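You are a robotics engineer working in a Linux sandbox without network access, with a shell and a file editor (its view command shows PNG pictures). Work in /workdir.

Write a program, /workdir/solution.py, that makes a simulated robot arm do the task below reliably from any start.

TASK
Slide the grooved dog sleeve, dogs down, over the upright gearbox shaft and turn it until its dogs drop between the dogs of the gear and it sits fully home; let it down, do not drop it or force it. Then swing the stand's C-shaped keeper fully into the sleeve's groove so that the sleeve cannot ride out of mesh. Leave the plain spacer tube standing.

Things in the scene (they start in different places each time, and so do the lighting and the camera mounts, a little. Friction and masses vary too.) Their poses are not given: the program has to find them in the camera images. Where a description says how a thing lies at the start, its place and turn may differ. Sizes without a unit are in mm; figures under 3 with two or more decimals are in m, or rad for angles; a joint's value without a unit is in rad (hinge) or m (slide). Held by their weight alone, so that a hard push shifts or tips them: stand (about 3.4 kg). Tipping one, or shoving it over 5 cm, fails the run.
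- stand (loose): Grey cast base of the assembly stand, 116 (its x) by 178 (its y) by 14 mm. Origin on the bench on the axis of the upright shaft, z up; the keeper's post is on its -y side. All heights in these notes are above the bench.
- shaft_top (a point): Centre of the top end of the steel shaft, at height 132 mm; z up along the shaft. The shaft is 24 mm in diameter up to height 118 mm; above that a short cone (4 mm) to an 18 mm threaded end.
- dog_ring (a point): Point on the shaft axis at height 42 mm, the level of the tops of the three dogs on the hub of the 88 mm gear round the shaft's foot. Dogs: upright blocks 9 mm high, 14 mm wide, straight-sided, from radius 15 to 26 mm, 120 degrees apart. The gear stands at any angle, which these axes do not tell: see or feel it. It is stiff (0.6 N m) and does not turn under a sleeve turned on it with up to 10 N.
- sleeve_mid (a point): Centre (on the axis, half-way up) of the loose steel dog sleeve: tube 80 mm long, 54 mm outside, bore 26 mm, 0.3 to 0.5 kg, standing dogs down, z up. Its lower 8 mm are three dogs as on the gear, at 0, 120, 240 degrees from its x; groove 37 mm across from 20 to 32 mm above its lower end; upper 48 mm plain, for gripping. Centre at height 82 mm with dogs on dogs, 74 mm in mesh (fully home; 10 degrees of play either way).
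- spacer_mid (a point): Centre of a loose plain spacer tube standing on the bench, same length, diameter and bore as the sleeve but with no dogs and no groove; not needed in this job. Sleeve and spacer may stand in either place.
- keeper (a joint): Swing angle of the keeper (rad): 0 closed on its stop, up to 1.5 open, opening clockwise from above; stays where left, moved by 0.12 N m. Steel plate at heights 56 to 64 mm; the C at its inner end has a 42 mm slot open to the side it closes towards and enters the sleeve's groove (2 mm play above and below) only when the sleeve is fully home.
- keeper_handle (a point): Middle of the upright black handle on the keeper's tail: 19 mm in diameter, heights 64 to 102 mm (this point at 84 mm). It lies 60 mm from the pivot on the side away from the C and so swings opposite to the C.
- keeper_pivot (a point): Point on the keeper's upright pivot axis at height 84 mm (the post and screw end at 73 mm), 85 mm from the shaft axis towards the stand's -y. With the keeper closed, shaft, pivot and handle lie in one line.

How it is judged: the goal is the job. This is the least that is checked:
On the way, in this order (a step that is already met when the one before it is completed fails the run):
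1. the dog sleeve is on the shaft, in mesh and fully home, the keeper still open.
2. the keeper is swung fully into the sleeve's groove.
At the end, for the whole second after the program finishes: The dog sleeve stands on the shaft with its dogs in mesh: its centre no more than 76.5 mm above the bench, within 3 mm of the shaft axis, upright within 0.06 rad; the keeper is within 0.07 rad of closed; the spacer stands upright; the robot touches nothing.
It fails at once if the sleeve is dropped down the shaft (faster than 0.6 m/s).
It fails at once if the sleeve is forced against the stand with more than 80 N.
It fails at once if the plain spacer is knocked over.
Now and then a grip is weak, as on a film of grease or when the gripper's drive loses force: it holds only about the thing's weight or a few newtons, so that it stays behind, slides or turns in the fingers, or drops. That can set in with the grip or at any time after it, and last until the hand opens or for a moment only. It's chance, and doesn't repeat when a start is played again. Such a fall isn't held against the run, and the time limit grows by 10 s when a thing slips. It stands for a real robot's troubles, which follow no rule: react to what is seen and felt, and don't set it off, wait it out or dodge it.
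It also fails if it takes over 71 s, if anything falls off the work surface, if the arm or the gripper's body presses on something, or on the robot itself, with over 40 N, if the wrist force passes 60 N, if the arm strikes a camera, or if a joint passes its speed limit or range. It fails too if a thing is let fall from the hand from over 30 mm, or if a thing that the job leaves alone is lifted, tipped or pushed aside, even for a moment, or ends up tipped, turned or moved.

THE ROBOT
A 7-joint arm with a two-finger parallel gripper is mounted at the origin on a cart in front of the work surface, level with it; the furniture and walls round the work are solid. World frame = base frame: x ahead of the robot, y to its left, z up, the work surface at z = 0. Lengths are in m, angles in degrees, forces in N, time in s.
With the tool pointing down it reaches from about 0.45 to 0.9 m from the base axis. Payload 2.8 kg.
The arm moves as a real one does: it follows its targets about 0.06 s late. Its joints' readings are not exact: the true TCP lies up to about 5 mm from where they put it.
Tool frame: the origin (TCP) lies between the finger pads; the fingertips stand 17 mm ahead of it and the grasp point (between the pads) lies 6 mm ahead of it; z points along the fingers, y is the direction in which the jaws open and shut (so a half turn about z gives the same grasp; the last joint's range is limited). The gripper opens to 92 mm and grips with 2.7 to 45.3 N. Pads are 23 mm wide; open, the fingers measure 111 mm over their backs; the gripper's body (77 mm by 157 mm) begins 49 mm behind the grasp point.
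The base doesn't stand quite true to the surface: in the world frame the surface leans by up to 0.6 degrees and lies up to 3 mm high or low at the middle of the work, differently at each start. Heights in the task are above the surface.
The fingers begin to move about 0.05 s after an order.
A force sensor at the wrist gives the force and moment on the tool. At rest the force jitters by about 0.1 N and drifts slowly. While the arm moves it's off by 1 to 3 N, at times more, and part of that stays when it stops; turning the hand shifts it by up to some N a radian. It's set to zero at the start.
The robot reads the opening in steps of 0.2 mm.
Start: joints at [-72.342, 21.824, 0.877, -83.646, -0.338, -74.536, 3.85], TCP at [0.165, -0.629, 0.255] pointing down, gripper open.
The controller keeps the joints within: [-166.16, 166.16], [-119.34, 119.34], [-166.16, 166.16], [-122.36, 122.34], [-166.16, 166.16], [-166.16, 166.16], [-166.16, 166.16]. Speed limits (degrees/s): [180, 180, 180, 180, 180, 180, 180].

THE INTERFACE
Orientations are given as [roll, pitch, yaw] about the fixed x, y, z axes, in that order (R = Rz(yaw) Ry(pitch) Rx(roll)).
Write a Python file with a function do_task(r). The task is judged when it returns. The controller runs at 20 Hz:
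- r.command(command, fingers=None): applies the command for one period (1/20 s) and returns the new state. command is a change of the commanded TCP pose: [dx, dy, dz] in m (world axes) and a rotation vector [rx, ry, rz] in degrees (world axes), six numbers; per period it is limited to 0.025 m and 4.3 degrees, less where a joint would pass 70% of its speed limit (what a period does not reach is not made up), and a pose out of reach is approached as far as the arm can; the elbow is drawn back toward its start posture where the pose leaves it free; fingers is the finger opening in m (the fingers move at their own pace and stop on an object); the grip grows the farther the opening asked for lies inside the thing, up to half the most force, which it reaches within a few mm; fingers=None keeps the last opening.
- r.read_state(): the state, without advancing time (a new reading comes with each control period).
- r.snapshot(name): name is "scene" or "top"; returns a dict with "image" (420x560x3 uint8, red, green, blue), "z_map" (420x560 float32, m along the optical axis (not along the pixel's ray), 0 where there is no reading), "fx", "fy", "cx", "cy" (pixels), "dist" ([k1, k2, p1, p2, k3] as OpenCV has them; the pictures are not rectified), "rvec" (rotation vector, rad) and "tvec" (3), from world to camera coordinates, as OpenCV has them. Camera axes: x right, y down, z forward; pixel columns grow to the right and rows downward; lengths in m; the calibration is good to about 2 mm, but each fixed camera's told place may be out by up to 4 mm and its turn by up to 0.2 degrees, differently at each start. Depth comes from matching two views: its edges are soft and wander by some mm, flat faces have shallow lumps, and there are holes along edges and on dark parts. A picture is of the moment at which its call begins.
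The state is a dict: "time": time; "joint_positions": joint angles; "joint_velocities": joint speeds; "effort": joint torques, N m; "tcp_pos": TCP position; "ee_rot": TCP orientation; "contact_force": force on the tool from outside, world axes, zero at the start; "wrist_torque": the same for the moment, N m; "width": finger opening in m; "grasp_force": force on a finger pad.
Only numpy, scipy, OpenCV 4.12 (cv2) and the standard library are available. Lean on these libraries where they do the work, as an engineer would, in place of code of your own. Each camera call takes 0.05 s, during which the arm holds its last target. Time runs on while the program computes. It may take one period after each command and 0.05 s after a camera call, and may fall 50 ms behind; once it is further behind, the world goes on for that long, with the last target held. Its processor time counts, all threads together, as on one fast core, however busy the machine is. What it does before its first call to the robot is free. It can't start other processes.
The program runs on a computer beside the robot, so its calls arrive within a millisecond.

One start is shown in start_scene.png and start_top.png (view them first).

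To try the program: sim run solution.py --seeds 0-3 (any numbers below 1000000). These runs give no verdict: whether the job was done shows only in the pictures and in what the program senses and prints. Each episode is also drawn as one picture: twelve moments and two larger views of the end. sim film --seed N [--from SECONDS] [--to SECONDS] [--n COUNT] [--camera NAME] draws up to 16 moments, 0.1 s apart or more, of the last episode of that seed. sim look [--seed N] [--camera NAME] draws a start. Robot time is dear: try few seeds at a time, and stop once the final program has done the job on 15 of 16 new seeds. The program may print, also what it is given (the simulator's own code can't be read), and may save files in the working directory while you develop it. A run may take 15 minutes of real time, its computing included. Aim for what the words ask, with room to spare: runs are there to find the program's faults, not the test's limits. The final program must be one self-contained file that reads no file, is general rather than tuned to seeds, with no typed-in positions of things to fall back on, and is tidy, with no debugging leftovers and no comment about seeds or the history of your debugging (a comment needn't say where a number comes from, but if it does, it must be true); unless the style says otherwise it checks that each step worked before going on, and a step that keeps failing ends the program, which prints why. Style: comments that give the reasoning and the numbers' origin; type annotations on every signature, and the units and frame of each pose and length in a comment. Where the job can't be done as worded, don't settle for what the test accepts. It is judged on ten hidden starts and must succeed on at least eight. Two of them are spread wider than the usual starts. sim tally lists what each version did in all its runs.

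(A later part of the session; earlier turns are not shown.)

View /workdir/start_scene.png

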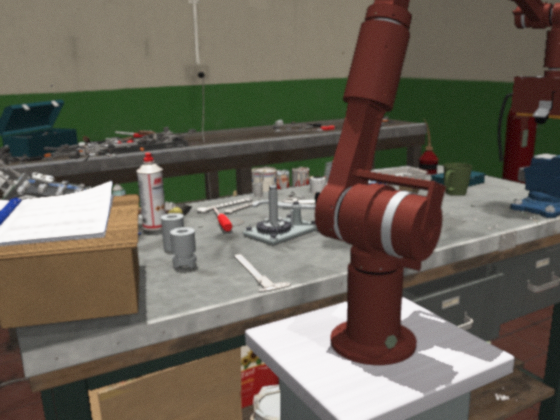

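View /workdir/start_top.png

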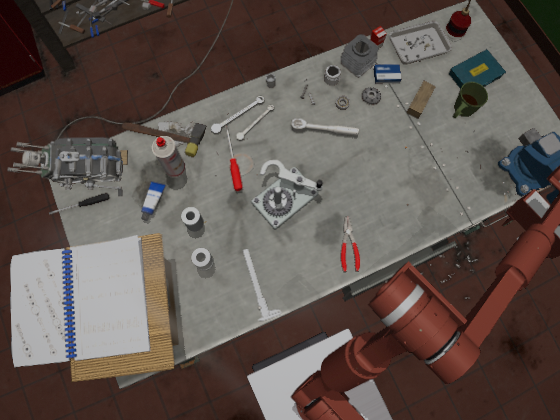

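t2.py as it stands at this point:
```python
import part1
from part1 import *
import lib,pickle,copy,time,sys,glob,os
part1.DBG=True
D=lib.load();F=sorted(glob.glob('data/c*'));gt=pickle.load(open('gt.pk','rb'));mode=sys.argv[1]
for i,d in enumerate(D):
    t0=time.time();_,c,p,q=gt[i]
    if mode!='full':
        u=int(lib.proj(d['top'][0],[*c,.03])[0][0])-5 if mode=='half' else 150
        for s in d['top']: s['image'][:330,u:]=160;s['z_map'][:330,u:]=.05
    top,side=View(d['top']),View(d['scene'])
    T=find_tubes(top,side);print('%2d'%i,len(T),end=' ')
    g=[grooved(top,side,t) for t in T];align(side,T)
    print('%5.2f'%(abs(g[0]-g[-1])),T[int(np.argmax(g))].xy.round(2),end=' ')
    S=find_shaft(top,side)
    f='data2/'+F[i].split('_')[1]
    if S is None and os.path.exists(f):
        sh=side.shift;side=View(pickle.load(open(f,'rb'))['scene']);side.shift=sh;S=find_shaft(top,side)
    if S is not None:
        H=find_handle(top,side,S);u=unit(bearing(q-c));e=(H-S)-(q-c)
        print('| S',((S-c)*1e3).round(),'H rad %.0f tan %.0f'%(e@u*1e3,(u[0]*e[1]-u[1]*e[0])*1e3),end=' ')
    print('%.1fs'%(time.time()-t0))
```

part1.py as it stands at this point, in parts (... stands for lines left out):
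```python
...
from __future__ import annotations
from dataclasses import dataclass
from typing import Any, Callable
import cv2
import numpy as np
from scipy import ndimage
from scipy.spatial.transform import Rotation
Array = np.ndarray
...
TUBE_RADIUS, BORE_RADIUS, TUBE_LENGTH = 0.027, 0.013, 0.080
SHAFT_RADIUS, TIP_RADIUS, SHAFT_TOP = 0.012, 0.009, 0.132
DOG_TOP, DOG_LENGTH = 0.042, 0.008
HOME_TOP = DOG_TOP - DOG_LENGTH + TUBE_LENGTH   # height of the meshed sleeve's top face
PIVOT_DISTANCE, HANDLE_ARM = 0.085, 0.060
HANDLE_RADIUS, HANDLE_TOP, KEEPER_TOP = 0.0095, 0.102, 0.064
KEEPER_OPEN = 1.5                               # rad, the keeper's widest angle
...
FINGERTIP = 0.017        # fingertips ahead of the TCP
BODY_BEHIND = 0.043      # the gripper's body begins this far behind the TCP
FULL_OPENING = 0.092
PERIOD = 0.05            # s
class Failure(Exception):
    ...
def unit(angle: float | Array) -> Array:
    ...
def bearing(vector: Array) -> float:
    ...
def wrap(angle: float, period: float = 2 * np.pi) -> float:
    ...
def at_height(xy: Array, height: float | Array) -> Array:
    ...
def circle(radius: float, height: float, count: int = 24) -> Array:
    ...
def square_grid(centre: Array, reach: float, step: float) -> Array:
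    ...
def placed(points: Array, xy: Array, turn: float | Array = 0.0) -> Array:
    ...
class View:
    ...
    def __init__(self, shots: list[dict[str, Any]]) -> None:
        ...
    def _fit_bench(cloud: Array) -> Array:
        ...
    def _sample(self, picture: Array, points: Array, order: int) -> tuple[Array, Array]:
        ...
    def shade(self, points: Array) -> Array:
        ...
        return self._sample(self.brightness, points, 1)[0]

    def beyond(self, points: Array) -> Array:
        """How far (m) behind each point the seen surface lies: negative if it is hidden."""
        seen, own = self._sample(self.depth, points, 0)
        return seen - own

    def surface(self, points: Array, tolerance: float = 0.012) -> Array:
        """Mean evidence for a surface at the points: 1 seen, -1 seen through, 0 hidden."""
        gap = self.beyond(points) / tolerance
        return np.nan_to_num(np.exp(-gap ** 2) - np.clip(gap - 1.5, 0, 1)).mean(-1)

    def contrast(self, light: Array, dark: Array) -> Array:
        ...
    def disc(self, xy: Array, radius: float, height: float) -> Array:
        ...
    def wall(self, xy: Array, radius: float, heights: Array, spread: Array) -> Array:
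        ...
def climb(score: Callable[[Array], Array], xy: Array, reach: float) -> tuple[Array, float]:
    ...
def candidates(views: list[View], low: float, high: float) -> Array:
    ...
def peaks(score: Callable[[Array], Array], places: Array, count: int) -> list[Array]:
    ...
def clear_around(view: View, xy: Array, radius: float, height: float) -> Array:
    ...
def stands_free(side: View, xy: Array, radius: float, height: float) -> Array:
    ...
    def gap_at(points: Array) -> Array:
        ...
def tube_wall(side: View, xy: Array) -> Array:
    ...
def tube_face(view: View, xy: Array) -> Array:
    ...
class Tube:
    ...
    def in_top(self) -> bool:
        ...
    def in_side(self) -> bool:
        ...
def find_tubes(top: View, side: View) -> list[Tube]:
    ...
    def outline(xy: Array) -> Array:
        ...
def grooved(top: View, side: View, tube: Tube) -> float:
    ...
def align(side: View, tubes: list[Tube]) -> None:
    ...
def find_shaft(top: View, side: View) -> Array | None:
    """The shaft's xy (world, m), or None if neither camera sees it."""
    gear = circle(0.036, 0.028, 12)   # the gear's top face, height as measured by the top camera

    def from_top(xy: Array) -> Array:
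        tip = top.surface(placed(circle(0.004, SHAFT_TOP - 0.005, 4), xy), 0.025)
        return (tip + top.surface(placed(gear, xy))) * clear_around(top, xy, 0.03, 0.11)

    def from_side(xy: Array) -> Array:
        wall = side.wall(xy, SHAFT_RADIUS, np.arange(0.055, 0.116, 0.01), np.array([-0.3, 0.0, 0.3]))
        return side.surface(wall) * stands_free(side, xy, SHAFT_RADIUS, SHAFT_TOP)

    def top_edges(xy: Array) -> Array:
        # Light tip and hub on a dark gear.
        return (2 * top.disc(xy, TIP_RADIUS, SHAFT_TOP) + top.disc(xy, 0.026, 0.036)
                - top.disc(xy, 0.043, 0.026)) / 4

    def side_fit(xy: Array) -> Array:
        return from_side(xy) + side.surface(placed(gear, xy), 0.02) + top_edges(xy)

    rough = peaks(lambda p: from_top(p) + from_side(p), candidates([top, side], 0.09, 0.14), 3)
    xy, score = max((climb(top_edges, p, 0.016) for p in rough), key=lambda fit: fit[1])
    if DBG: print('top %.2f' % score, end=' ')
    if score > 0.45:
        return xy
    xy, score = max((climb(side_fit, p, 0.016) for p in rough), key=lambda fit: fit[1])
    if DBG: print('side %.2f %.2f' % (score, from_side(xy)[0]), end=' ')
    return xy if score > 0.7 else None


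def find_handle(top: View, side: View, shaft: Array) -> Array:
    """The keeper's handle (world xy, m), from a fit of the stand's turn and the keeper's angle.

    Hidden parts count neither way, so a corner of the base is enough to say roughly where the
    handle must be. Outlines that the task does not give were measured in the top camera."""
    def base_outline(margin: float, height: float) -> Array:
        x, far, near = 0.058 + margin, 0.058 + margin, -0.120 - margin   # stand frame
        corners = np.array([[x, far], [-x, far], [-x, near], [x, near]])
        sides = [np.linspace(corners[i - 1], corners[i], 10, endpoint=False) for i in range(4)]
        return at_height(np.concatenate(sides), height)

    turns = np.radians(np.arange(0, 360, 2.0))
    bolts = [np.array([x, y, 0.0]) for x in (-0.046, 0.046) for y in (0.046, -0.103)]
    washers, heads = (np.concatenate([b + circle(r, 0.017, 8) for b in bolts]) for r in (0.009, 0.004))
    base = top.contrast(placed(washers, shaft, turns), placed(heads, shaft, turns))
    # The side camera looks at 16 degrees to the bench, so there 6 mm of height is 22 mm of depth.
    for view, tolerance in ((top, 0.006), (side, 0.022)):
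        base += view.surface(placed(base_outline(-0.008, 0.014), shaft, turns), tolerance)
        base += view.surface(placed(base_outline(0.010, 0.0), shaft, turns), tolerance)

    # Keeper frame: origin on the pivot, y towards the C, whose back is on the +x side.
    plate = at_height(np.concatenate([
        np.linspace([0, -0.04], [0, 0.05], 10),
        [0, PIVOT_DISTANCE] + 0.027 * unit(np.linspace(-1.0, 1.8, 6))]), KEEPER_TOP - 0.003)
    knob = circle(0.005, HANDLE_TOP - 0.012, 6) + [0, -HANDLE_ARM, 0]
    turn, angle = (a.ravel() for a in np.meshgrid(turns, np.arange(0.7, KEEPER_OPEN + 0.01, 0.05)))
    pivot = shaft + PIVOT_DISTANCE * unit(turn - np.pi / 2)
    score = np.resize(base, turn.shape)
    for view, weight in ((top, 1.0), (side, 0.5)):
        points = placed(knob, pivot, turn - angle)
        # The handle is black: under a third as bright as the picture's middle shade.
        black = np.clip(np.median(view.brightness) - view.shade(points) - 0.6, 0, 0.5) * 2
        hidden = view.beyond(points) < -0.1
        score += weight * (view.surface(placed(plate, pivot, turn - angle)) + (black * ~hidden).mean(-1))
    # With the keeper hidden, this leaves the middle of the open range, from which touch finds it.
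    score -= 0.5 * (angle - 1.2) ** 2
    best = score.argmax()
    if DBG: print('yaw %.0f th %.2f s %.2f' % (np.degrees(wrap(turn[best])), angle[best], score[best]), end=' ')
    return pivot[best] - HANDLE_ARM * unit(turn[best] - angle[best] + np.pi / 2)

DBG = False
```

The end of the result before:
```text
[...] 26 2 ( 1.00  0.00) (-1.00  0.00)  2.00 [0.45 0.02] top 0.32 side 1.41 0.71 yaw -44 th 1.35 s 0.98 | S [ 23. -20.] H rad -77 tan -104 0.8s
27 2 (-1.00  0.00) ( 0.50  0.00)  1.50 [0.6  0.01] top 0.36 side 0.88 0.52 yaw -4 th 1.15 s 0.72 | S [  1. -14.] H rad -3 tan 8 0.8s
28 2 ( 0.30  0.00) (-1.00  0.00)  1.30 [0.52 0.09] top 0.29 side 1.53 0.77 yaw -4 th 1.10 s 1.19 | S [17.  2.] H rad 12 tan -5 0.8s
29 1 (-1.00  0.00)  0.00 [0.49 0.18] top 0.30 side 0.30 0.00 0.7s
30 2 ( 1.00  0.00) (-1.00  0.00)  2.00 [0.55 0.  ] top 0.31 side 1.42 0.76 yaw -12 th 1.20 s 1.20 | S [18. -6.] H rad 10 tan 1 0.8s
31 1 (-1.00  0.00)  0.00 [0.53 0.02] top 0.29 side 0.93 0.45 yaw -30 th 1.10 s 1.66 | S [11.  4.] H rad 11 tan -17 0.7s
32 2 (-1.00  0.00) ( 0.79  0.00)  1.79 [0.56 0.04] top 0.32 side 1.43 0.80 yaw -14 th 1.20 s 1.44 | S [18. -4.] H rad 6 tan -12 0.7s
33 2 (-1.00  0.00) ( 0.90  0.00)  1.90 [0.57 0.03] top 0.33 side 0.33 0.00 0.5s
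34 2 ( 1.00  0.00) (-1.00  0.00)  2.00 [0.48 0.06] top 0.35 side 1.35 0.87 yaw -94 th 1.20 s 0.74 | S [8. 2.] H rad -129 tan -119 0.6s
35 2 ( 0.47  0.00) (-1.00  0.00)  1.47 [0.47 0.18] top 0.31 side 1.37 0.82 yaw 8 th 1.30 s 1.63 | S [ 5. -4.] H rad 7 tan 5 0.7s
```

```bash
cd /workdir; python3 - <<'E'
s=open('part1.py').read()
s=s.replace('''        wall = side.wall(xy, SHAFT_RADIUS, np.arange(0.055, 0.116, 0.01), np.array([-0.3, 0.0, 0.3]))
''','''        # Blurred into the background, so thin a post reads as far away as its own axis.
        wall = side.wall(xy, 0.003, np.arange(0.055, 0.116, 0.01), np.array([-1.3, 0.0, 1.3]))
''')
s=s.replace("candidates([top, side], 0.09, 0.14), 3)","candidates([top, side], 0.07, 0.14), 3)")
s=s.replace("hidden = view.beyond(points) < -0.1","hidden = view.screened(points)")
s=s.replace('''    def surface(self''','''    def screened(self, points: Array) -> Array:
        """Whether something much nearer covers each point or comes within its depthless edge."""
        nearest = ndimage.minimum_filter(np.nan_to_num(self.depth, nan=np.inf), 13)
        seen, own = self._sample(nearest, points, 0)
        return seen < own - 0.25

    def surface(self''')
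open('part1.py','w').write(s)
E
for m in full half none; do OMP_NUM_THREADS=1 python3 t2.py $m > o_$m 2>&1 & done; wait; cut -c 52- o_full|sed 's/.*top/top/' | paste - - ; paste <(sed 's/.*top/top/' o_half) <(sed 's/.*top/top/' o_none) | cat -n
cat > part2.py <<'E'

# ---------------------------------------------------------------- moving and feeling

class Arm:
    """The robot, tool pointing down. Poses are (x, y, z) of the TCP (world, m) and a yaw (rad)."""

    TURN_SPEED = np.radians(80)   # rad/s, just under the controller's 4.3 degrees a period
    CRASH_FORCE = 35.0            # N; the run fails at 60

    def __init__(self, robot: Any) -> None:
        self.robot = robot
        self.state = robot.read_state()
        self.target, self.yaw = self.position.copy(), float(np.radians(self.state["ee_rot"][2]))

    @property
    def position(self) -> Array:
        return np.asarray(self.state["tcp_pos"])

    @property
    def force(self) -> Array:
        return np.asarray(self.state["contact_force"])

    @property
    def twist(self) -> float:
        """Moment on the tool about world z, N m."""
        return float(self.state["wrist_torque"][2])

    @property
    def width(self) -> float:
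        return float(self.state["width"])

    @property
    def pad_force(self) -> float:
        """Mean force on the two pads. Unlike the wrist's reading, it has no wandering zero."""
        return float(self.state["grasp_force"])

    @property
    def jaw_axis(self) -> Array:
        return unit(self.yaw - np.pi / 2)

    def step(self, shift: Array | tuple[float, float, float] = (0, 0, 0), turn: float = 0.0,
             fingers: float | None = None) -> None:
        """One period: change the target by a shift (world, m) and a turn about z (rad)."""
        self.state = self.robot.command([*shift, 0.0, 0.0, np.degrees(turn)], fingers)
        self.target = self.target + shift
        self.yaw += turn
        if np.linalg.norm(self.force) > self.CRASH_FORCE:
            self.robot.command([*(self.position - self.target), 0.0, 0.0, 0.0])
            raise Failure(f"unexpected contact of {np.linalg.norm(self.force):.0f} N")

    def rest(self, periods: int, fingers: float | None = None) -> Array:
        """Hold still. Returns the force of the last three periods: the zero for what comes next,
        since the sensor's own zero shifts by several newtons with every move."""
        forces = []
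        for _ in range(periods):
            self.step(fingers=fingers)
            forces.append(self.force)
        return np.mean(forces[-3:], axis=0)

    def set_fingers(self, width: float) -> None:
        """Open or close in free air, and wait until the fingers are there."""
        for _ in range(15):
            self.step(fingers=width)
            if abs(self.width - width) < 0.003:
                return

    def move(self, xy: Array | None = None, z: float | None = None, yaw: float | None = None,
             speed: float = 0.4, fingers: float | None = None,
             until: Callable[[], bool] | None = None) -> bool:
        """Go straight to a pose (None keeps a part of it). Returns True if `until` cut it short.

        speed (m/s) must stay under the controller's 0.5, as what it clips is not made up."""
        goal = np.array([*(self.target[:2] if xy is None else xy), self.target[2] if z is None else z])
        shift, turn = goal - self.target, 0.0 if yaw is None else yaw - self.yaw
        cruise = max(np.linalg.norm(shift) / speed, abs(turn) / self.TURN_SPEED) / PERIOD
        ramp = int(np.clip(min(cruise, max(speed / 0.07, 3 * abs(turn))), 1, 5))
        profile = np.convolve(np.ones(max(int(np.ceil(cruise)), 1)), np.ones(ramp))
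        for share in profile / profile.sum():
            self.step(shift * share, turn * share, fingers)
            if until is not None and until():
                return True
        return False

    def resync(self) -> None:
        """At rest in free air, take the arm's reading as the target that it holds."""
        self.rest(4)
        readings = []
        for _ in range(4):
            self.step()
            readings.append(self.position)
        self.target = np.mean(readings, axis=0)

    def handy_yaw(self, yaw: float, xy: Array) -> float:
        """The nearest yaw with the same jaw axis that leaves the last joint room at xy.

        That joint stands at about (bearing of xy - yaw) and ends at 166 degrees."""
        options = [y for y in yaw + np.pi * np.arange(-3, 4) if abs(y - bearing(xy)) < np.radians(125)]
        return min(options, key=lambda y: abs(y - self.yaw))

    def touch_down(self, z: float, speed: float, force: float = 3.0) -> float | None:
        """Descend towards z. Returns the z of a contact, and backs off it; None if there is none."""
        zero = self.rest(3)[2]
        if not self.move(z=z, speed=speed, until=lambda: self.force[2] - zero > force):
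            return None
        self.step((0, 0, self.position[2] - self.target[2] - 0.0005))
        contact = float(self.position[2])
        self.step((0, 0, 0.003))
        return contact

    def feel_across(self, radius: float) -> float | None:
        """Close on an upright post until a pad just touches it, then stop.

        Returns the world coordinate (m) of the post's axis along the jaw axis; None on a miss."""
        zero, opening = self.rest(3), self.width
        while self.pad_force < 0.12:
            if self.width < 2 * radius - 0.004 or opening < 2 * radius - 0.015:
                return None
            opening -= 0.002   # 1 mm a period for each pad: at most a few newtons of overshoot
            self.step(fingers=max(opening, 0.0))
        # The touching pad is pushed outward, so the force on the tool points to the post's side.
        side = np.sign((self.force - zero)[:2] @ self.jaw_axis)
        return float(self.position[:2] @ self.jaw_axis + side * max(self.width / 2 - radius, 0.0))

    def centre_on(self, name: str, radius: float, yaws: list[float]) -> Array:
        """Centre the open jaws on the post between them by feeling across it at two yaws (or one).

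        Returns the post's xy (world, m)."""
        xy, felt = self.target[:2].copy(), {}
        for attempt in range(2 * len(yaws) + 1):
            yaw = yaws[attempt % len(yaws)]
            if abs(yaw - self.yaw) > 0.01:
                self.move(xy, yaw=yaw)
            opening = self.width
            across = self.feel_across(radius)
            if across is not None:
                felt[yaw] = across
                axes = unit(np.array(list(felt)) - np.pi / 2)
                correction = np.linalg.lstsq(axes, np.array(list(felt.values())) - axes @ xy, rcond=None)[0]
                xy = xy + correction
                opening = min(opening, 2 * radius + 0.022)
            self.set_fingers(opening)
            # After a large correction the earlier touch may have been on a pad's edge: repeat it.
            if across is not None and len(felt) == len(yaws) and (len(yaws) == 1 or np.linalg.norm(correction) < 0.009):
                self.move(xy, speed=0.1)
                return xy
        raise Failure(f"the fingers do not find the {name}")


class Lost(Exception):
    """The sleeve has left the fingers."""


# ---------------------------------------------------------------- the job

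class Job:
    """The steps of the job, and what has been found out so far."""

    TRAVEL_HEIGHT = 0.21    # TCP; the gripper's body then passes over the bench's 0.21 m clutter
    GRIP_DEPTH = 0.012      # TCP below the sleeve's top: the pads lie wholly on the plain part,
    #                         and the body stays 13 mm above the shaft when the sleeve is home
    GRIP = 0.044            # 10 mm inside the sleeve asks for the full grip
    PRESS = 5.0             # N on the dogs while turning; the gear holds still up to 10

    def __init__(self, robot: Any) -> None:
        self.robot, self.arm = robot, Arm(robot)
        self.top, self.side = self.photograph()
        tubes = find_tubes(self.top, self.side)
        evidence = [grooved(self.top, self.side, tube) for tube in tubes]
        # With one tube hidden, the other must look grooved by itself.
        ranked = sorted(evidence + [0.0] * (2 - len(evidence)))
        if ranked[1] - ranked[0] < 0.5 or (len(tubes) < 2 and ranked[1] <= 0):
            raise Failure("cannot tell the sleeve from the spacer, so neither is touched")
        align(self.side, tubes)
        # Places here are in the top camera's world until find_shaft_by_touch has set `offset`.
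        self.sleeve = tubes.pop(int(np.argmax(evidence))).xy
        self.spacer = tubes[0].xy if tubes else None
        shaft = find_shaft(self.top, self.side)
        if shaft is None:
            self.stand_aside()
            self.top, self.side = self.photograph(self.side.shift)
            shaft = find_shaft(self.top, self.side)
        if shaft is None:
            raise Failure("neither camera sees the shaft")
        self.shaft, self.handle = shaft, find_handle(self.top, self.side, shaft)
        self.offset = np.zeros(2)   # the arm's xy of a thing less the camera's
        self.bench_z = 0.0          # the arm's z of the bench under the shaft

    def photograph(self, side_shift: Array | None = None) -> tuple[View, View]:
        """Top and side view, four pictures each, which halves the noise."""
        top, side = (View([self.robot.snapshot(name) for _ in range(4)]) for name in ("top", "scene"))
        if side_shift is not None:
            side.shift = side_shift
        return top, side

    def stand_aside(self) -> None:
        """Swing the arm to 60 degrees left, where its shoulder hides the least of the bench."""
        self.arm.move(z=0.30, speed=0.3)
        for angle in np.radians([0, 60]):
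            self.arm.move(0.58 * unit(angle), yaw=angle, speed=0.47)
        self.arm.rest(3)

    def z(self, height: float, xy: Array) -> float:
        """The arm's z (m) of a height above the leaning bench at xy."""
        return float(self.bench_z + height + self.top.bench[:2] @ (xy - self.shaft))

    def reach_round(self, name: str, xy: Array, yaw: float, tip_height: float, top: float, opening: float) -> None:
        """Bring the open jaws down round a post at xy whose top is at height `top`.

        If a finger lands on the post, the post is that far off along the jaw axis: move over."""
        arm = self.arm
        for aside in (0.0, 0.025, -0.025):
            place = xy + aside * unit(yaw - np.pi / 2)
            arm.move(place, yaw=yaw, fingers=opening)
            clear = self.z(top + FINGERTIP + 0.012, xy)
            arm.move(z=clear, speed=0.3)
            if arm.touch_down(self.z(tip_height + FINGERTIP, xy), 0.07, force=4.0) is None:
                return
            arm.move(z=clear, speed=0.2)
        raise Failure(f"the jaws do not go round the {name}")

    def find_shaft_by_touch(self) -> None:
        """Feel out the shaft's axis and top, which also ties the cameras to the arm."""
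        arm = self.arm
        # First across the side camera's line of sight, along which the place is least sure.
        yaw = arm.handy_yaw(bearing(self.shaft - self.side.eye[:2]) + np.pi / 2, self.shaft)
        arm.move(self.shaft, max(self.TRAVEL_HEIGHT + 0.03, arm.target[2]), yaw, speed=0.47)
        arm.resync()
        self.reach_round("shaft", self.shaft, yaw, 0.100, SHAFT_TOP, 0.075)
        second = yaw + np.radians(70) * np.sign(bearing(self.shaft) - yaw)
        felt = arm.centre_on("shaft", SHAFT_RADIUS, [yaw, second])
        self.offset, self.shaft = felt - self.shaft, felt

        # The bench's height and the arm's reading may together be out by 9 mm.
        arm.move(z=SHAFT_TOP + FINGERTIP + 0.013, speed=0.25)
        arm.set_fingers(0.002)
        contact = arm.touch_down(SHAFT_TOP + FINGERTIP - 0.013, 0.025)
        if contact is None:
            raise Failure("the fingertips do not meet the shaft's top")
        self.bench_z = contact - FINGERTIP - SHAFT_TOP

    def clearance(self, seen_xy: Array, yaws: Array, opening: float) -> Array:
        """Least gap (m) between the hand, gripping at seen_xy (camera's world), and its neighbours."""
        points = np.concatenate([v.solid - at_height(v.shift, 0.0) for v in (self.top, self.side)])
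        distance = np.linalg.norm(points[:, :2] - seen_xy, axis=1)
        keep = (distance > 0.048) & (distance < 0.13)   # the sleeve's own blurred edge is left out
        if self.spacer is not None:
            keep &= np.linalg.norm(points[:, :2] - self.spacer, axis=1) > 0.045
        points = points[keep]
        if self.spacer is not None:
            points = np.concatenate([points, placed(circle(TUBE_RADIUS, TUBE_LENGTH), self.spacer)[0]])
        tcp = TUBE_LENGTH - self.GRIP_DEPTH
        # Boxes in the tool frame: x range, half length in y, height of the underside. The body
        # is taken wider than stated on -x, where the pictures show a bracket.
        boxes = [(-0.012, 0.012, opening / 2 + 0.010, tcp - FINGERTIP),
                 (-0.055, 0.039, 0.079, tcp + BODY_BEHIND - 0.007)]
        gaps = np.full(len(yaws), 0.05)
        for back, front, half, underside in boxes:
            tall = points[points[:, 2] > underside - 0.008] - at_height(seen_xy, 0.0)
            if len(tall) >= 5:
                local = placed(tall, np.zeros(2), -yaws)
                dx = np.abs(local[..., 0] - (back + front) / 2) - (front - back) / 2
                dy = np.abs(local[..., 1]) - half
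                # The third nearest point, so that a stray one does not decide.
                gaps = np.minimum(gaps, np.sort(np.maximum(dx, dy), axis=1)[:, 2])
        return gaps

    def grip_yaws(self, opening: float) -> list[float]:
        """Yaws at which to feel for the sleeve: two, up to 70 degrees apart, where there is room."""
        step = np.radians(5)
        yaws = bearing(self.sleeve) + step * np.arange(-25, 26)
        gaps = self.clearance(self.sleeve, yaws, opening)
        if gaps.max() < 0.0:
            raise Failure("there is no room for the hand round the sleeve")
        for room in (0.018, 0.010):
            for span in range(14, 6, -1):
                pairs = [(yaws[i], yaws[i + span])[::way] for i in range(len(yaws) - span)
                         if gaps[i:i + span + 1].min() > room for way in (1, -1)]
                if pairs:
                    # Little turning to get there, and room afterwards to turn the sleeve.
                    return list(min(pairs, key=lambda p: abs(p[0] - self.arm.yaw)))
        return [float(yaws[gaps.argmax()])]

    def holding(self) -> bool:
        """Whether the fingers still stand on the sleeve's 54 mm."""
        return self.arm.width > 2 * TUBE_RADIUS - 0.004

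    def grip(self) -> None:
        """Close on the sleeve."""
        self.arm.set_fingers(2 * TUBE_RADIUS + 0.001)
        self.arm.rest(4, fingers=self.GRIP)
        if not self.holding():
            raise Lost

    def pick_up(self) -> None:
        """Take the sleeve from the bench, centred in the hand, and check that it comes along."""
        arm, opening = self.arm, 0.080
        xy, yaws = self.sleeve + self.offset, self.grip_yaws(opening)
        arm.move(z=max(arm.target[2], self.z(self.TRAVEL_HEIGHT, xy)), fingers=opening)
        grip_height = TUBE_LENGTH - self.GRIP_DEPTH
        self.reach_round("sleeve", xy, yaws[0], grip_height - FINGERTIP, TUBE_LENGTH, opening)
        for _ in range(4):
            xy = arm.centre_on("sleeve", TUBE_RADIUS, yaws)
            unloaded = arm.rest(3)[2]
            self.grip()
            arm.move(z=self.z(grip_height + 0.008, xy), speed=0.06)
            # It weighs 2.9 to 4.9 N.
            if unloaded - arm.rest(5)[2] > 2.3 and self.holding():
                return
            print("the sleeve stayed behind; gripping it again")
            arm.set_fingers(opening - 0.006)
            arm.move(z=self.z(grip_height, xy), speed=0.06)
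            yaws = [arm.yaw]
        raise Failure("the sleeve keeps slipping out of the fingers")

    def carry(self) -> None:
        """Bring the sleeve over the shaft, with 22 mm to spare in case it has crept down."""
        arm = self.arm
        z = self.z(SHAFT_TOP + 0.022 + TUBE_LENGTH - self.GRIP_DEPTH, self.shaft)
        # Arrive with the last joint at least 10 degrees off its middle: room for a 135 degree turn.
        off = arm.yaw - bearing(self.shaft)
        yaw = bearing(self.shaft) + np.copysign(np.clip(abs(off), np.radians(10), np.radians(125)), off)
        if (arm.move(z=z, speed=0.3, until=lambda: not self.holding())
                or arm.move(self.shaft, yaw=yaw, speed=0.35, until=lambda: not self.holding())):
            raise Lost

    def slide_down(self, zero: Array) -> bool:
        """Lower the sleeve, yielding sideways, until it rests. True if it got down the shaft.

        zero: the wrist's force reading with the sleeve hanging free."""
        arm, trail = self.arm, []
        on_dogs = self.z(DOG_TOP + TUBE_LENGTH - self.GRIP_DEPTH, self.shaft)
        while True:
            if not self.holding():
                raise Lost
            force, above = arm.force - zero, arm.position[2] - on_dogs
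            # The bore meets the shaft's tip 82 mm above the dogs and is past the cone at 64 mm.
            speed = 0.04 if above > 0.062 else 0.07 if above > 0.016 else 0.02
            limit = 9.0 if above > 0.016 else self.PRESS + 1
            sink = speed * PERIOD * np.clip(1 - force[2] / limit, -0.5, 1)
            # The arm is about 3 N/mm stiff sideways, so 0.12 mm/N frees a third of a load a period.
            sideways = np.sign(force[:2]) * np.clip(np.abs(force[:2]) - 1.0, 0, 6) * 0.00012
            arm.step((*sideways, -sink))
            trail.append(arm.position[2])
            stalled = len(trail) > 6 and trail[-7] - trail[-1] < 0.0006 and force[2] > 0.5 * limit
            if stalled or above < -DOG_LENGTH - 0.004:
                return above < 0.04

    def thread(self) -> float:
        """Get the bore over the shaft. Returns the wrist's z reading (N) of the free sleeve."""
        arm = self.arm
        # The tip's cone catches 4 mm of error; if the sleeve lands on the tip, try round about.
        for miss in [np.zeros(2), *circle(0.005, 0.0, 6)[:, :2]]:
            arm.move(self.shaft + miss, speed=0.05)
            zero = arm.rest(5)
            if self.slide_down(zero):
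                return float(zero[2])
            print("the sleeve landed on the shaft's tip; trying beside")
            arm.move(z=arm.position[2] + 0.011, speed=0.08)
        raise Failure("the sleeve does not go over the shaft")

    def mesh(self, zero: float) -> None:
        """Turn the sleeve, lightly pressed, until its dogs have dropped and meet the gear's flanks.

        zero: the wrist's z reading (N) when nothing presses. The result is checked afterwards."""
        arm = self.arm
        way = np.sign(bearing(self.shaft) - arm.yaw)
        home = self.z(HOME_TOP - self.GRIP_DEPTH, self.shaft)
        start_yaw, start_z, free_twist = arm.yaw, arm.position[2], arm.twist
        # The dogs repeat every 120 degrees; the rest is for the play up to the far flank.
        for _ in range(200):
            if not self.holding():
                raise Lost
            if abs(arm.yaw - start_yaw) > np.radians(145) or arm.position[2] < home - 0.005:
                break
            # Friction makes under 0.1 N m, and the gear gives at 0.6: this is a flank.
            if -way * (arm.twist - free_twist) > 0.22:
                arm.move(yaw=arm.yaw - way * np.radians(9))
                break
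            press = arm.force[2] - zero
            # The arm is about 5 N/mm stiff. When the press vanishes, the dogs are over the gaps:
            # stop turning, so as not to pass the 20 degree window, and follow them down.
            sink = 0.0008 if press < 1.0 else np.clip((self.PRESS - press) * 0.00006, -0.001, 0.001)
            dropped = arm.position[2] < max(start_z - 0.003, home + 0.003)
            turn = 0.0 if press < 2.0 else np.radians(1.0 if dropped else 2.0)
            arm.step((0, 0, -sink), way * turn)
        arm.step((0, 0, np.clip(arm.position[2] - arm.target[2], 0, 0.003)))

    def sleeve_top(self) -> float | None:
        """Let go, and feel for the sleeve's top face beside the shaft. Returns its height (m)."""
        arm = self.arm
        arm.set_fingers(0.072)
        above = self.z(DOG_TOP + TUBE_LENGTH + FINGERTIP + 0.007, self.shaft)
        arm.move(z=max(arm.target[2], above), speed=0.2)
        arm.move(self.shaft, above, speed=0.1)
        arm.set_fingers(0.034)   # clear of the shaft, and still over the sleeve's face
        contact = arm.touch_down(self.z(HOME_TOP + FINGERTIP - 0.007, self.shaft), 0.025)
        return None if contact is None else contact - self.z(FINGERTIP, self.shaft)

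    def regrip_on_shaft(self, top: float) -> float:
        """Grip the sleeve on the shaft, its top at that height. Returns the unpressed z force (N)."""
        arm = self.arm
        arm.set_fingers(0.072)
        off = arm.yaw - bearing(self.shaft)
        arm.move(yaw=bearing(self.shaft) + np.copysign(max(abs(off), np.radians(10)), off))
        arm.move(z=self.z(top - self.GRIP_DEPTH, self.shaft), speed=0.1)
        zero = arm.rest(4)[2]
        self.grip()
        return float(zero) - 3.5   # what the sleeve would weigh if it hung

    def fit_sleeve(self) -> None:
        """Bring the sleeve fully home, starting over from wherever a weak grip leaves it."""
        top: float | None = None
        for _ in range(5):
            try:
                if top is None:
                    self.pick_up()
                    self.carry()
                    self.mesh(self.thread())
                else:
                    self.mesh(self.regrip_on_shaft(top))
            except Lost:
                print("the sleeve slipped out of the fingers")
            near_shaft = np.linalg.norm(self.arm.position[:2] - self.shaft) < 0.02
            top = self.sleeve_top() if near_shaft else None
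            print("top", top, self.arm.state["time"])
            if top is None:
                raise Failure("lost")
            elif top < HOME_TOP + 0.003:   # on the dogs it stands 8 mm higher
                return
        raise Failure("the sleeve does not go home")

    def close_keeper(self) -> None:
        """Push the keeper shut by its handle, which rides loose between the pads.

        A firm grip would tie the hand to a pivot that is only known to a few millimetres."""
        arm = self.arm
        arm.move(z=self.z(SHAFT_TOP + FINGERTIP + 0.012, self.shaft), speed=0.2)
        # The handle's distance from the shaft varies little, its bearing more: feel that first.
        handle = self.handle + self.offset
        yaw = arm.handy_yaw(bearing(handle - self.shaft), handle)
        # The fingertips pass 7 mm over the pivot's screw.
        self.reach_round("keeper's handle", handle, yaw, 0.080, HANDLE_TOP, 0.080)
        handle = arm.centre_on("keeper's handle", HANDLE_RADIUS, [yaw, yaw - np.radians(50)])

        # Shaft, pivot and handle make a triangle of known sides; the keeper opens clockwise.
        span = np.linalg.norm(handle - self.shaft)
        cosine = (span ** 2 - PIVOT_DISTANCE ** 2 - HANDLE_ARM ** 2) / (2 * PIVOT_DISTANCE * HANDLE_ARM)
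        angle = float(np.arccos(np.clip(cosine, -1, 1)))
        closed = bearing(handle - self.shaft) + np.arcsin(HANDLE_ARM * np.sin(angle) / span)
        pivot = self.shaft + PIVOT_DISTANCE * unit(closed)
        print("keeper", angle, np.degrees(closed) + 90, handle - self.handle - self.offset)

        slack = 0.003   # between the handle and each pad
        arm.move(yaw=arm.yaw + wrap(closed - angle - arm.yaw, np.pi), fingers=2 * (HANDLE_RADIUS + slack))
        # Swinging takes 2 N, which reads 1 N as the pads' mean. Twice and a half of that is the
        # stop, and is little enough not to drag the stand.
        while arm.pad_force < 2.5:
            if angle < -0.35:
                raise Failure("the keeper's stop is not felt")
            turn = 0.035 if angle > 0.15 else 0.010   # rad a period; slowly onto the stop
            angle -= turn
            arm.step((*(pivot + HANDLE_ARM * unit(closed - angle) - arm.target[:2]), 0.0), turn)
        ahead = unit(closed - angle + np.pi / 2)
        handle = arm.position[:2] - (arm.width / 2 - HANDLE_RADIUS) * ahead
        left = wrap(closed - bearing(handle - pivot))
        print("left", left, arm.state["time"])
        arm.move(handle, speed=0.05, fingers=0.05)
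        arm.move(z=self.z(self.TRAVEL_HEIGHT, handle), speed=0.3)
        # A sleeve in the way would stop the C at 0.4 rad or more; the estimate is good to 0.1.
        if left > 0.2:
            raise Failure(f"the keeper is blocked {left:.2f} rad short of closed")


def do_task(r: Any) -> None:
    """Do the job, or print why it could not be done."""
    try:
        job = Job(r)
        job.find_shaft_by_touch()
        job.fit_sleeve()
        job.close_keeper()
    except Failure as reason:
        print(f"Stopped: {reason}.")
    else:
        print("Done: the sleeve is home and the keeper is on its stop.")
E
cat > devtail.py <<'E'

import pickle as _pk, sys as _sys
_do = do_task
class _R:
    def __init__(s, r): s.r=r; s.L=[]; s.shots=[]; s.f=None; s.hook=None
    def read_state(s): return s.r.read_state()
    def snapshot(s, n):
        x=s.r.snapshot(n); s.shots.append((n,len(s.L),x)); return x
    def command(s, c, f=None):
        fr=_sys._getframe(1); names=[]
        while fr:
            if fr.f_code.co_qualname.startswith('Job.'): names.append(fr.f_code.co_name); s.job=fr.f_locals['self']
            fr=fr.f_back
        if f is not None: s.f=f
        if np.linalg.norm(c[:3])>.0251 or np.linalg.norm(c[3:])>4.3: print('LIMIT',names,c)
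        if s.hook: f=s.hook(s,names,f)
        st=s.r.command(c,f); s.L.append((names[0],np.r_[s.job.arm.target+c[:3],np.degrees(s.job.arm.yaw)+c[5]],s.f,st)); return st
def do_task(r):
    R=_R(r); R.hook=globals().get('HOOK')
    try:
        _do(R); j=R.job; t=r.read_state()['time']
        print('T %.1f'%t,'offset',(j.offset*1e3).round(1),'z %.1f'%(j.bench_z*1e3),'shaft',j.shaft.round(3),'sleeve',j.sleeve.round(3))
    finally:
        n=int(abs(R.shots[0][2]['tvec'][0])*1e6); print('id',n)
        _pk.dump((R.L,R.shots),open(f'logs/{n}.pk','wb'))
E
mkdir -p logs; cat part1.py part2.py devtail.py > dev.py; sim run dev.py --seeds 0-2
```

```text
top 0.53 yaw 14 th 1.15 s 4.25 | S [-1.  1.] H rad 2 tan -0 0.8s	top 0.53 yaw -12 th 1.35 s 3.98 | S [ 0. -0.] H rad -0 tan 1 0.7s
top 0.29 side 1.63 0.78 yaw -12 th 1.20 s 1.88 | S [-311. -284.] H rad -249 tan -55 0.8s	top 0.63 yaw -8 th 1.35 s 4.00 | S [ 0. -0.] H rad -2 tan 1 0.7s
top 0.60 yaw -16 th 1.05 s 3.67 | S [-1.  0.] H rad -1 tan 3 0.7s	top 0.63 yaw 12 th 1.20 s 3.71 | S [ 1. -0.] H rad 3 tan 3 0.7s
top 0.65 yaw -4 th 1.35 s 4.34 | S [-1.  0.] H rad -0 tan 3 0.7s	top 0.71 yaw -6 th 1.40 s 4.99 | S [-0.  0.] H rad 1 tan 1 0.7s
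top 0.61 yaw -16 th 1.05 s 4.16 | S [-1. -0.] H rad -1 tan -1 0.6s	top 0.74 yaw -14 th 1.40 s 4.60 | S [-0. -0.] H rad -0 tan 1 0.7s
top 0.54 yaw 0 th 1.05 s 4.82 | S [ 0. -1.] H rad 2 tan -0 0.7s	top 0.78 yaw 2 th 1.35 s 3.91 | S [-0. -0.] H rad 0 tan -0 0.7s
top 0.55 yaw -16 th 1.35 s 3.95 | S [-1.  0.] H rad 1 tan -1 0.8s	top 0.24 side 1.47 0.55 yaw -14 th 1.35 s 2.92 | S [-248. -217.] H rad -248 tan -50 0.9s
top 0.70 yaw 6 th 1.15 s 4.58 | S [-0.  0.] H rad 1 tan 4 0.8s	top 0.61 yaw -14 th 1.15 s 3.59 | S [-1.  0.] H rad 1 tan -0 0.6s
top 0.64 yaw -2 th 1.35 s 3.40 | S [-1.  0.] H rad 1 tan -3 0.6s	top 0.60 yaw -4 th 1.05 s 3.42 | S [-0.  0.] H rad 3 tan 5 0.6s
top 0.31 side 1.42 0.76 yaw -12 th 1.00 s 1.38 | S [-299. -366.] H rad -237 tan -73 0.9s	top 0.66 yaw 6 th 1.10 s 3.43 | S [ 0. -0.] H rad 4 tan 3 0.6s
top 0.68 yaw -18 th 1.40 s 3.72 | S [-1.  0.] H rad -0 tan -3 0.6s	top 0.64 yaw -10 th 1.25 s 4.44 | S [-0.  1.] H rad 2 tan -1 0.6s
top 0.62 yaw -16 th 1.35 s 3.59 | S [-0. -0.] H rad -2 tan 1 0.6s	top 0.71 yaw 2 th 1.20 s 3.60 | S [-1.  0.] H rad 2 tan 0 0.6s
top 0.60 yaw -2 th 1.20 s 3.64 | S [-1. -0.] H rad -16 tan 120 0.6s	top 0.77 yaw -8 th 1.15 s 4.30 | S [-0.  0.] H rad 2 tan -1 0.7s
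top 0.72 yaw 16 th 1.05 s 3.87 | S [-0. -0.] H rad 1 tan 2 0.6s	top 0.64 yaw -10 th 1.05 s 3.83 | S [-0. -0.] H rad 1 tan 0 0.6s
top 0.72 yaw 4 th 1.35 s 3.64 | S [-0.  0.] H rad 2 tan 1 0.7s	top 0.68 yaw -16 th 1.15 s 3.75 | S [-1.  0.] H rad 2 tan 0 0.6s
top 0.75 yaw -8 th 1.40 s 4.50 | S [ 0. -0.] H rad 2 tan 1 0.6s	top 0.65 yaw -16 th 1.40 s 4.92 | S [-1. -0.] H rad 0 tan -0 0.6s
top 0.67 yaw -4 th 1.30 s 3.85 | S [-0.  0.] H rad 3 tan 4 0.7s	top 0.70 yaw -10 th 1.25 s 4.12 | S [-1.  1.] H rad 1 tan 2 0.6s
top 0.69 yaw 8 th 1.40 s 3.62 | S [-0. -0.] H rad 1 tan -2 0.7s	top 0.76 yaw 8 th 1.40 s 4.68 | S [-1.  0.] H rad 3 tan 1 0.8s
     1	top 0.29 side 0.92 0.38 yaw 12 th 1.15 s 1.55 | S [-2.  2.] H rad 2 tan -5 0.8s	top 0.28 side 0.78 0.41 yaw 10 th 1.25 s 0.98 | S [ 2. -2.] H rad -2 tan -13 0.7s
     2	top 0.24 side 1.38 0.80 yaw -4 th 1.25 s 1.19 | S [-1. -9.] H rad 2 tan 22 0.8s	top 0.24 side 1.38 0.80 yaw -12 th 1.15 s 1.01 | S [  4. -13.] H rad 7 tan 10 0.7s
     3	top 0.29 side 1.43 0.80 yaw -8 th 1.15 s 0.83 | S [-313. -286.] H rad -245 tan -66 0.7s	top 0.29 side 1.43 0.80 yaw -8 th 1.15 s 0.83 | S [-313. -286.] H rad -245 tan -66 0.6s
     4	top 0.25 side 1.24 0.73 yaw -6 th 1.40 s 2.00 | S [ 2. -4.] H rad -4 tan 3 0.7s	top 0.25 side 1.25 0.73 yaw -8 th 1.40 s 1.49 | S [-0. -7.] H rad -4 tan -1 0.6s
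     5	top 0.31 side 1.35 0.71 yaw -8 th 1.20 s 1.25 | S [ 6. -8.] H rad -7 tan 13 0.7s	top 0.34 side 1.33 0.68 yaw -26 th 1.05 s 0.69 | S [ 9. -9.] H rad -2 tan -19 0.7s
     6	top 0.29 side 0.29 0.00 0.6s	top 0.29 side 0.39 0.29 0.7s
     7	top 0.30 side 1.56 0.79 yaw -6 th 1.30 s 2.68 | S [ 0. -1.] H rad 2 tan 1 0.7s	top 0.31 side 1.52 0.80 yaw -8 th 1.30 s 1.72 | S [16. -2.] H rad 2 tan -3 0.7s
     8	top 0.31 side 1.41 0.57 yaw -8 th 1.40 s 2.54 | S [-5.  1.] H rad 1 tan -3 0.8s	top 0.31 side 1.37 0.62 yaw -4 th 1.45 s 1.75 | S [ 7. -3.] H rad -1 tan 3 0.7s
     9	top 0.31 side 1.11 0.46 yaw -14 th 1.05 s 2.35 | S [ 6. -4.] H rad -1 tan 4 0.8s	top 0.31 side 1.08 0.46 yaw -22 th 0.95 s 1.81 | S [  4. -11.] H rad 2 tan -9 0.6s
    10	top 0.27 side 1.47 0.79 yaw -16 th 1.15 s 1.85 | S [-1.  2.] H rad 10 tan 8 0.7s	top 0.27 side 1.35 0.73 yaw -12 th 1.15 s 0.96 | S [-15.  -1.] H rad 9 tan 17 0.6s
    11	top 0.26 side 1.62 0.79 yaw 0 th 1.00 s 2.44 | S [ 1. -1.] H rad 4 tan 2 0.8s	top 0.26 side 1.55 0.79 yaw -4 th 1.05 s 1.69 | S [-3.  2.] H rad 2 tan -9 0.7s
    12	top 0.36 side 1.58 0.83 yaw 2 th 1.15 s 2.02 | S [0. 0.] H rad 8 tan 9 0.8s	top 0.35 side 1.48 0.84 yaw 6 th 1.40 s 1.09 | S [0. 4.] H rad -2 tan 6 0.9s
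    13	top 0.25 side 1.26 0.58 yaw -16 th 1.25 s 1.68 | S [-2. -1.] H rad 5 tan 3 0.8s	top 0.33 side 1.22 0.58 yaw -16 th 1.25 s 0.77 | S [-10.  -1.] H rad 5 tan 3 0.8s
    14	top 0.28 side 1.29 0.63 yaw -22 th 1.25 s 1.21 | S [-244. -224.] H rad -256 tan -41 0.8s	top 0.32 side 1.29 0.63 yaw -22 th 1.25 s 1.21 | S [-244. -224.] H rad -256 tan -41 0.8s
    15	top 0.27 side 1.27 0.54 yaw 8 th 1.25 s 1.84 | S [5. 1.] H rad -3 tan 4 0.8s	top 0.30 side 1.13 0.49 yaw -2 th 1.25 s 1.14 | S [1. 2.] H rad -4 tan -17 0.8s
    16	top 0.28 side 1.22 0.61 yaw -8 th 1.30 s 1.38 | S [  4. -11.] H rad -5 tan 6 0.8s	top 0.29 side 1.17 0.58 yaw -14 th 1.15 s 0.83 | S [12. -9.] H rad 1 tan -0 0.6s
    17	top 0.29 side 1.04 0.73 yaw 2 th 1.30 s 1.53 | S [5. 0.] H rad 3 tan 7 1.1s	top 0.29 side 0.93 0.70 yaw 2 th 1.30 s 0.65 | S [11. -4.] H rad 3 tan 7 0.9s
    18	top 0.29 side 1.21 0.69 yaw 0 th 1.05 s 1.37 | S [ 3. -7.] H rad 2 tan 14 0.8s	top 0.29 side 1.18 0.72 yaw -14 th 1.10 s 0.89 | S [-7. -6.] H rad -1 tan -19 0.7s
    19	top 0.31 side 1.36 0.74 yaw -4 th 1.20 s 0.73 | S [-293. -365.] H rad -226 tan -75 1.0s	top 0.31 side 1.36 0.74 yaw -4 th 1.20 s 0.73 | S [-293. -365.] H rad -226 tan -75 0.9s
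    20	top 0.35 side 0.40 0.00 0.6s	top 0.35 side 0.35 0.00 0.6s
    21	top 0.33 side 1.33 0.48 yaw -18 th 1.40 s 1.75 | S [-2.  2.] H rad -0 tan -3 0.7s	top 0.33 side 1.32 0.54 yaw -14 th 1.40 s 0.75 | S [-5. -8.] H rad -1 tan 5 0.7s
    22	top 0.29 side 1.50 0.83 yaw -6 th 1.25 s 2.63 | S [-1. -2.] H rad 2 tan 7 0.8s	top 0.30 side 1.46 0.83 yaw -6 th 1.30 s 1.74 | S [ 6. -9.] H rad -0 tan 5 0.6s
    23	top 0.27 side 1.18 0.63 yaw -16 th 1.10 s 1.73 | S [ 1. -2.] H rad 8 tan 13 0.8s	top 0.27 side 1.13 0.63 yaw -16 th 1.10 s 0.95 | S [-1. -6.] H rad 8 tan 13 0.7s
    24	top 0.32 side 0.77 0.25 yaw 6 th 1.25 s 1.50 | S [2. 4.] H rad 0 tan 6 0.8s	top 0.31 side 0.64 0.25 0.6s
    25	top 0.33 side 1.13 0.48 yaw -16 th 1.25 s 1.41 | S [5. 3.] H rad 14 tan 112 0.8s	top 0.34 side 1.07 0.56 yaw -16 th 1.30 s 0.78 | S [-3. -1.] H rad 16 tan 109 0.6s
    26	top 0.35 side 1.69 0.89 yaw -8 th 1.30 s 2.16 | S [-2. -0.] H rad -4 tan -7 0.8s	top 0.36 side 1.63 0.89 yaw -8 th 1.30 s 1.21 | S [ 1. -8.] H rad -4 tan -7 0.7s
    27	top 0.28 side 1.57 0.80 yaw 12 th 1.20 s 1.78 | S [-3. -1.] H rad -5 tan -13 0.8s	top 0.32 side 1.54 0.80 yaw 10 th 1.15 s 1.19 | S [ 12. -13.] H rad -3 tan -15 0.8s
    28	top 0.27 side 1.10 0.55 yaw -12 th 1.20 s 1.22 | S [-10.   1.] H rad -5 tan -11 0.8s	top 0.27 side 1.05 0.66 yaw -4 th 1.05 s 0.73 | S [-5. -7.] H rad 0 tan 13 0.8s
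    29	top 0.30 side 1.79 0.80 yaw 2 th 1.30 s 1.90 | S [-3.  2.] H rad 4 tan -1 0.8s	top 0.29 side 1.71 0.81 yaw 6 th 1.45 s 1.21 | S [7. 8.] H rad -3 tan 1 0.6s
    30	top 0.30 side 0.67 0.00 0.6s	top 0.30 side 0.30 0.00 0.6s
    31	top 0.26 side 1.56 0.80 yaw -12 th 1.30 s 1.89 | S [-6. -1.] H rad 6 tan -3 0.8s	top 0.26 side 1.53 0.81 yaw -8 th 1.30 s 1.30 | S [4. 1.] H rad 6 tan 5 0.8s
    32	top 0.36 side 1.18 0.49 yaw -18 th 1.35 s 2.31 | S [-0.  5.] H rad 2 tan -2 0.8s	top 0.29 side 1.06 0.53 yaw -22 th 1.20 s 1.66 | S [ 4. 10.] H rad 8 tan -4 0.8s
    33	top 0.32 side 1.64 0.91 yaw -2 th 1.25 s 1.84 | S [ 3. -4.] H rad 4 tan 11 0.8s	top 0.32 side 1.62 0.87 yaw 0 th 1.30 s 1.29 | S [8. 2.] H rad 2 tan 12 0.7s
    34	top 0.31 side 0.51 0.00 0.6s	top 0.33 side 0.33 0.00 0.6s
    35	top 0.35 side 1.54 0.90 yaw 8 th 1.20 s 1.56 | S [-1.  3.] H rad 10 tan 7 0.8s	top 0.35 side 1.40 0.89 yaw 4 th 1.30 s 0.79 | S [0. 6.] H rad 6 tan -6 0.7s
    36	top 0.31 side 1.71 0.93 yaw 10 th 1.35 s 2.57 | S [-1. -0.] H rad 5 tan 7 0.8s	top 0.31 side 1.61 0.93 yaw 4 th 1.40 s 1.68 | S [-4.  0.] H rad 3 tan -7 0.6s
seed 0: ran (34.67 s, 0.37 s of it while the program computed)
  peaks (forces smoothed over 0.04 s; joint_speed as a share of its limit): {'wrist_N': 7.22, 'joint_speed': 0.51}
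  printed:
    top 0.1139948745314265 24.1167
    keeper 1.2896509314375473 -16.545466880371407 [-0.00087754 -0.00282099]
    left -0.005251662911768484 32.7167
    Done: the sleeve is home and the keeper is on its stop.
    T 33.4 offset [ 3.  -1.5] z 4.8 shaft [ 0.525 -0.16 ] sleeve [0.524 0.064]
    id 127074
seed 1: ran (29.19 s, 0.34 s of it while the program computed)
  peaks (forces smoothed over 0.04 s; joint_speed as a share of its limit): {'wrist_N': 8.31, 'joint_speed': 0.43}
  printed:
    the sleeve landed on the shaft's tip; trying beside
    the sleeve landed on the shaft's tip; trying beside
    the sleeve landed on the shaft's tip; trying beside
    the sleeve landed on the shaft's tip; trying beside
    the sleeve landed on the shaft's tip; trying beside
    the sleeve landed on the shaft's tip; trying beside
    the sleeve landed on the shaft's tip; trying beside
    Stopped: the sleeve does not go over the shaft.
    T 27.9 offset [-3.7 -3.3] z 1.6 shaft [ 0.658 -0.038] sleeve [0.581 0.078]
    id 140889
seed 2: ran (35.25 s, 0.4 s of it while the program computed)
  peaks (forces smoothed over 0.04 s; joint_speed as a share of its limit): {'wrist_N': 7.46, 'joint_speed': 0.57}
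  printed:
    top 0.11407018617377147 24.85
    keeper 1.1679921701473404 -14.062871781927015 [ 0.0001718 -0.0018133]
    left -0.005630219624878308 33.25
    Done: the sleeve is home and the keeper is on its stop.
    T 34.0 offset [-0.5 -2.4] z 0.7 shaft [ 0.441 -0.227] sleeve [0.595 0.134]
    id 125516
seed 0 drawn, picture: /workdir/pics/film_70_0.png
seed 1 drawn, picture: /workdir/pics/film_70_1.png
seed 2 drawn, picture: /workdir/pics/film_70_2.png
3 run
```

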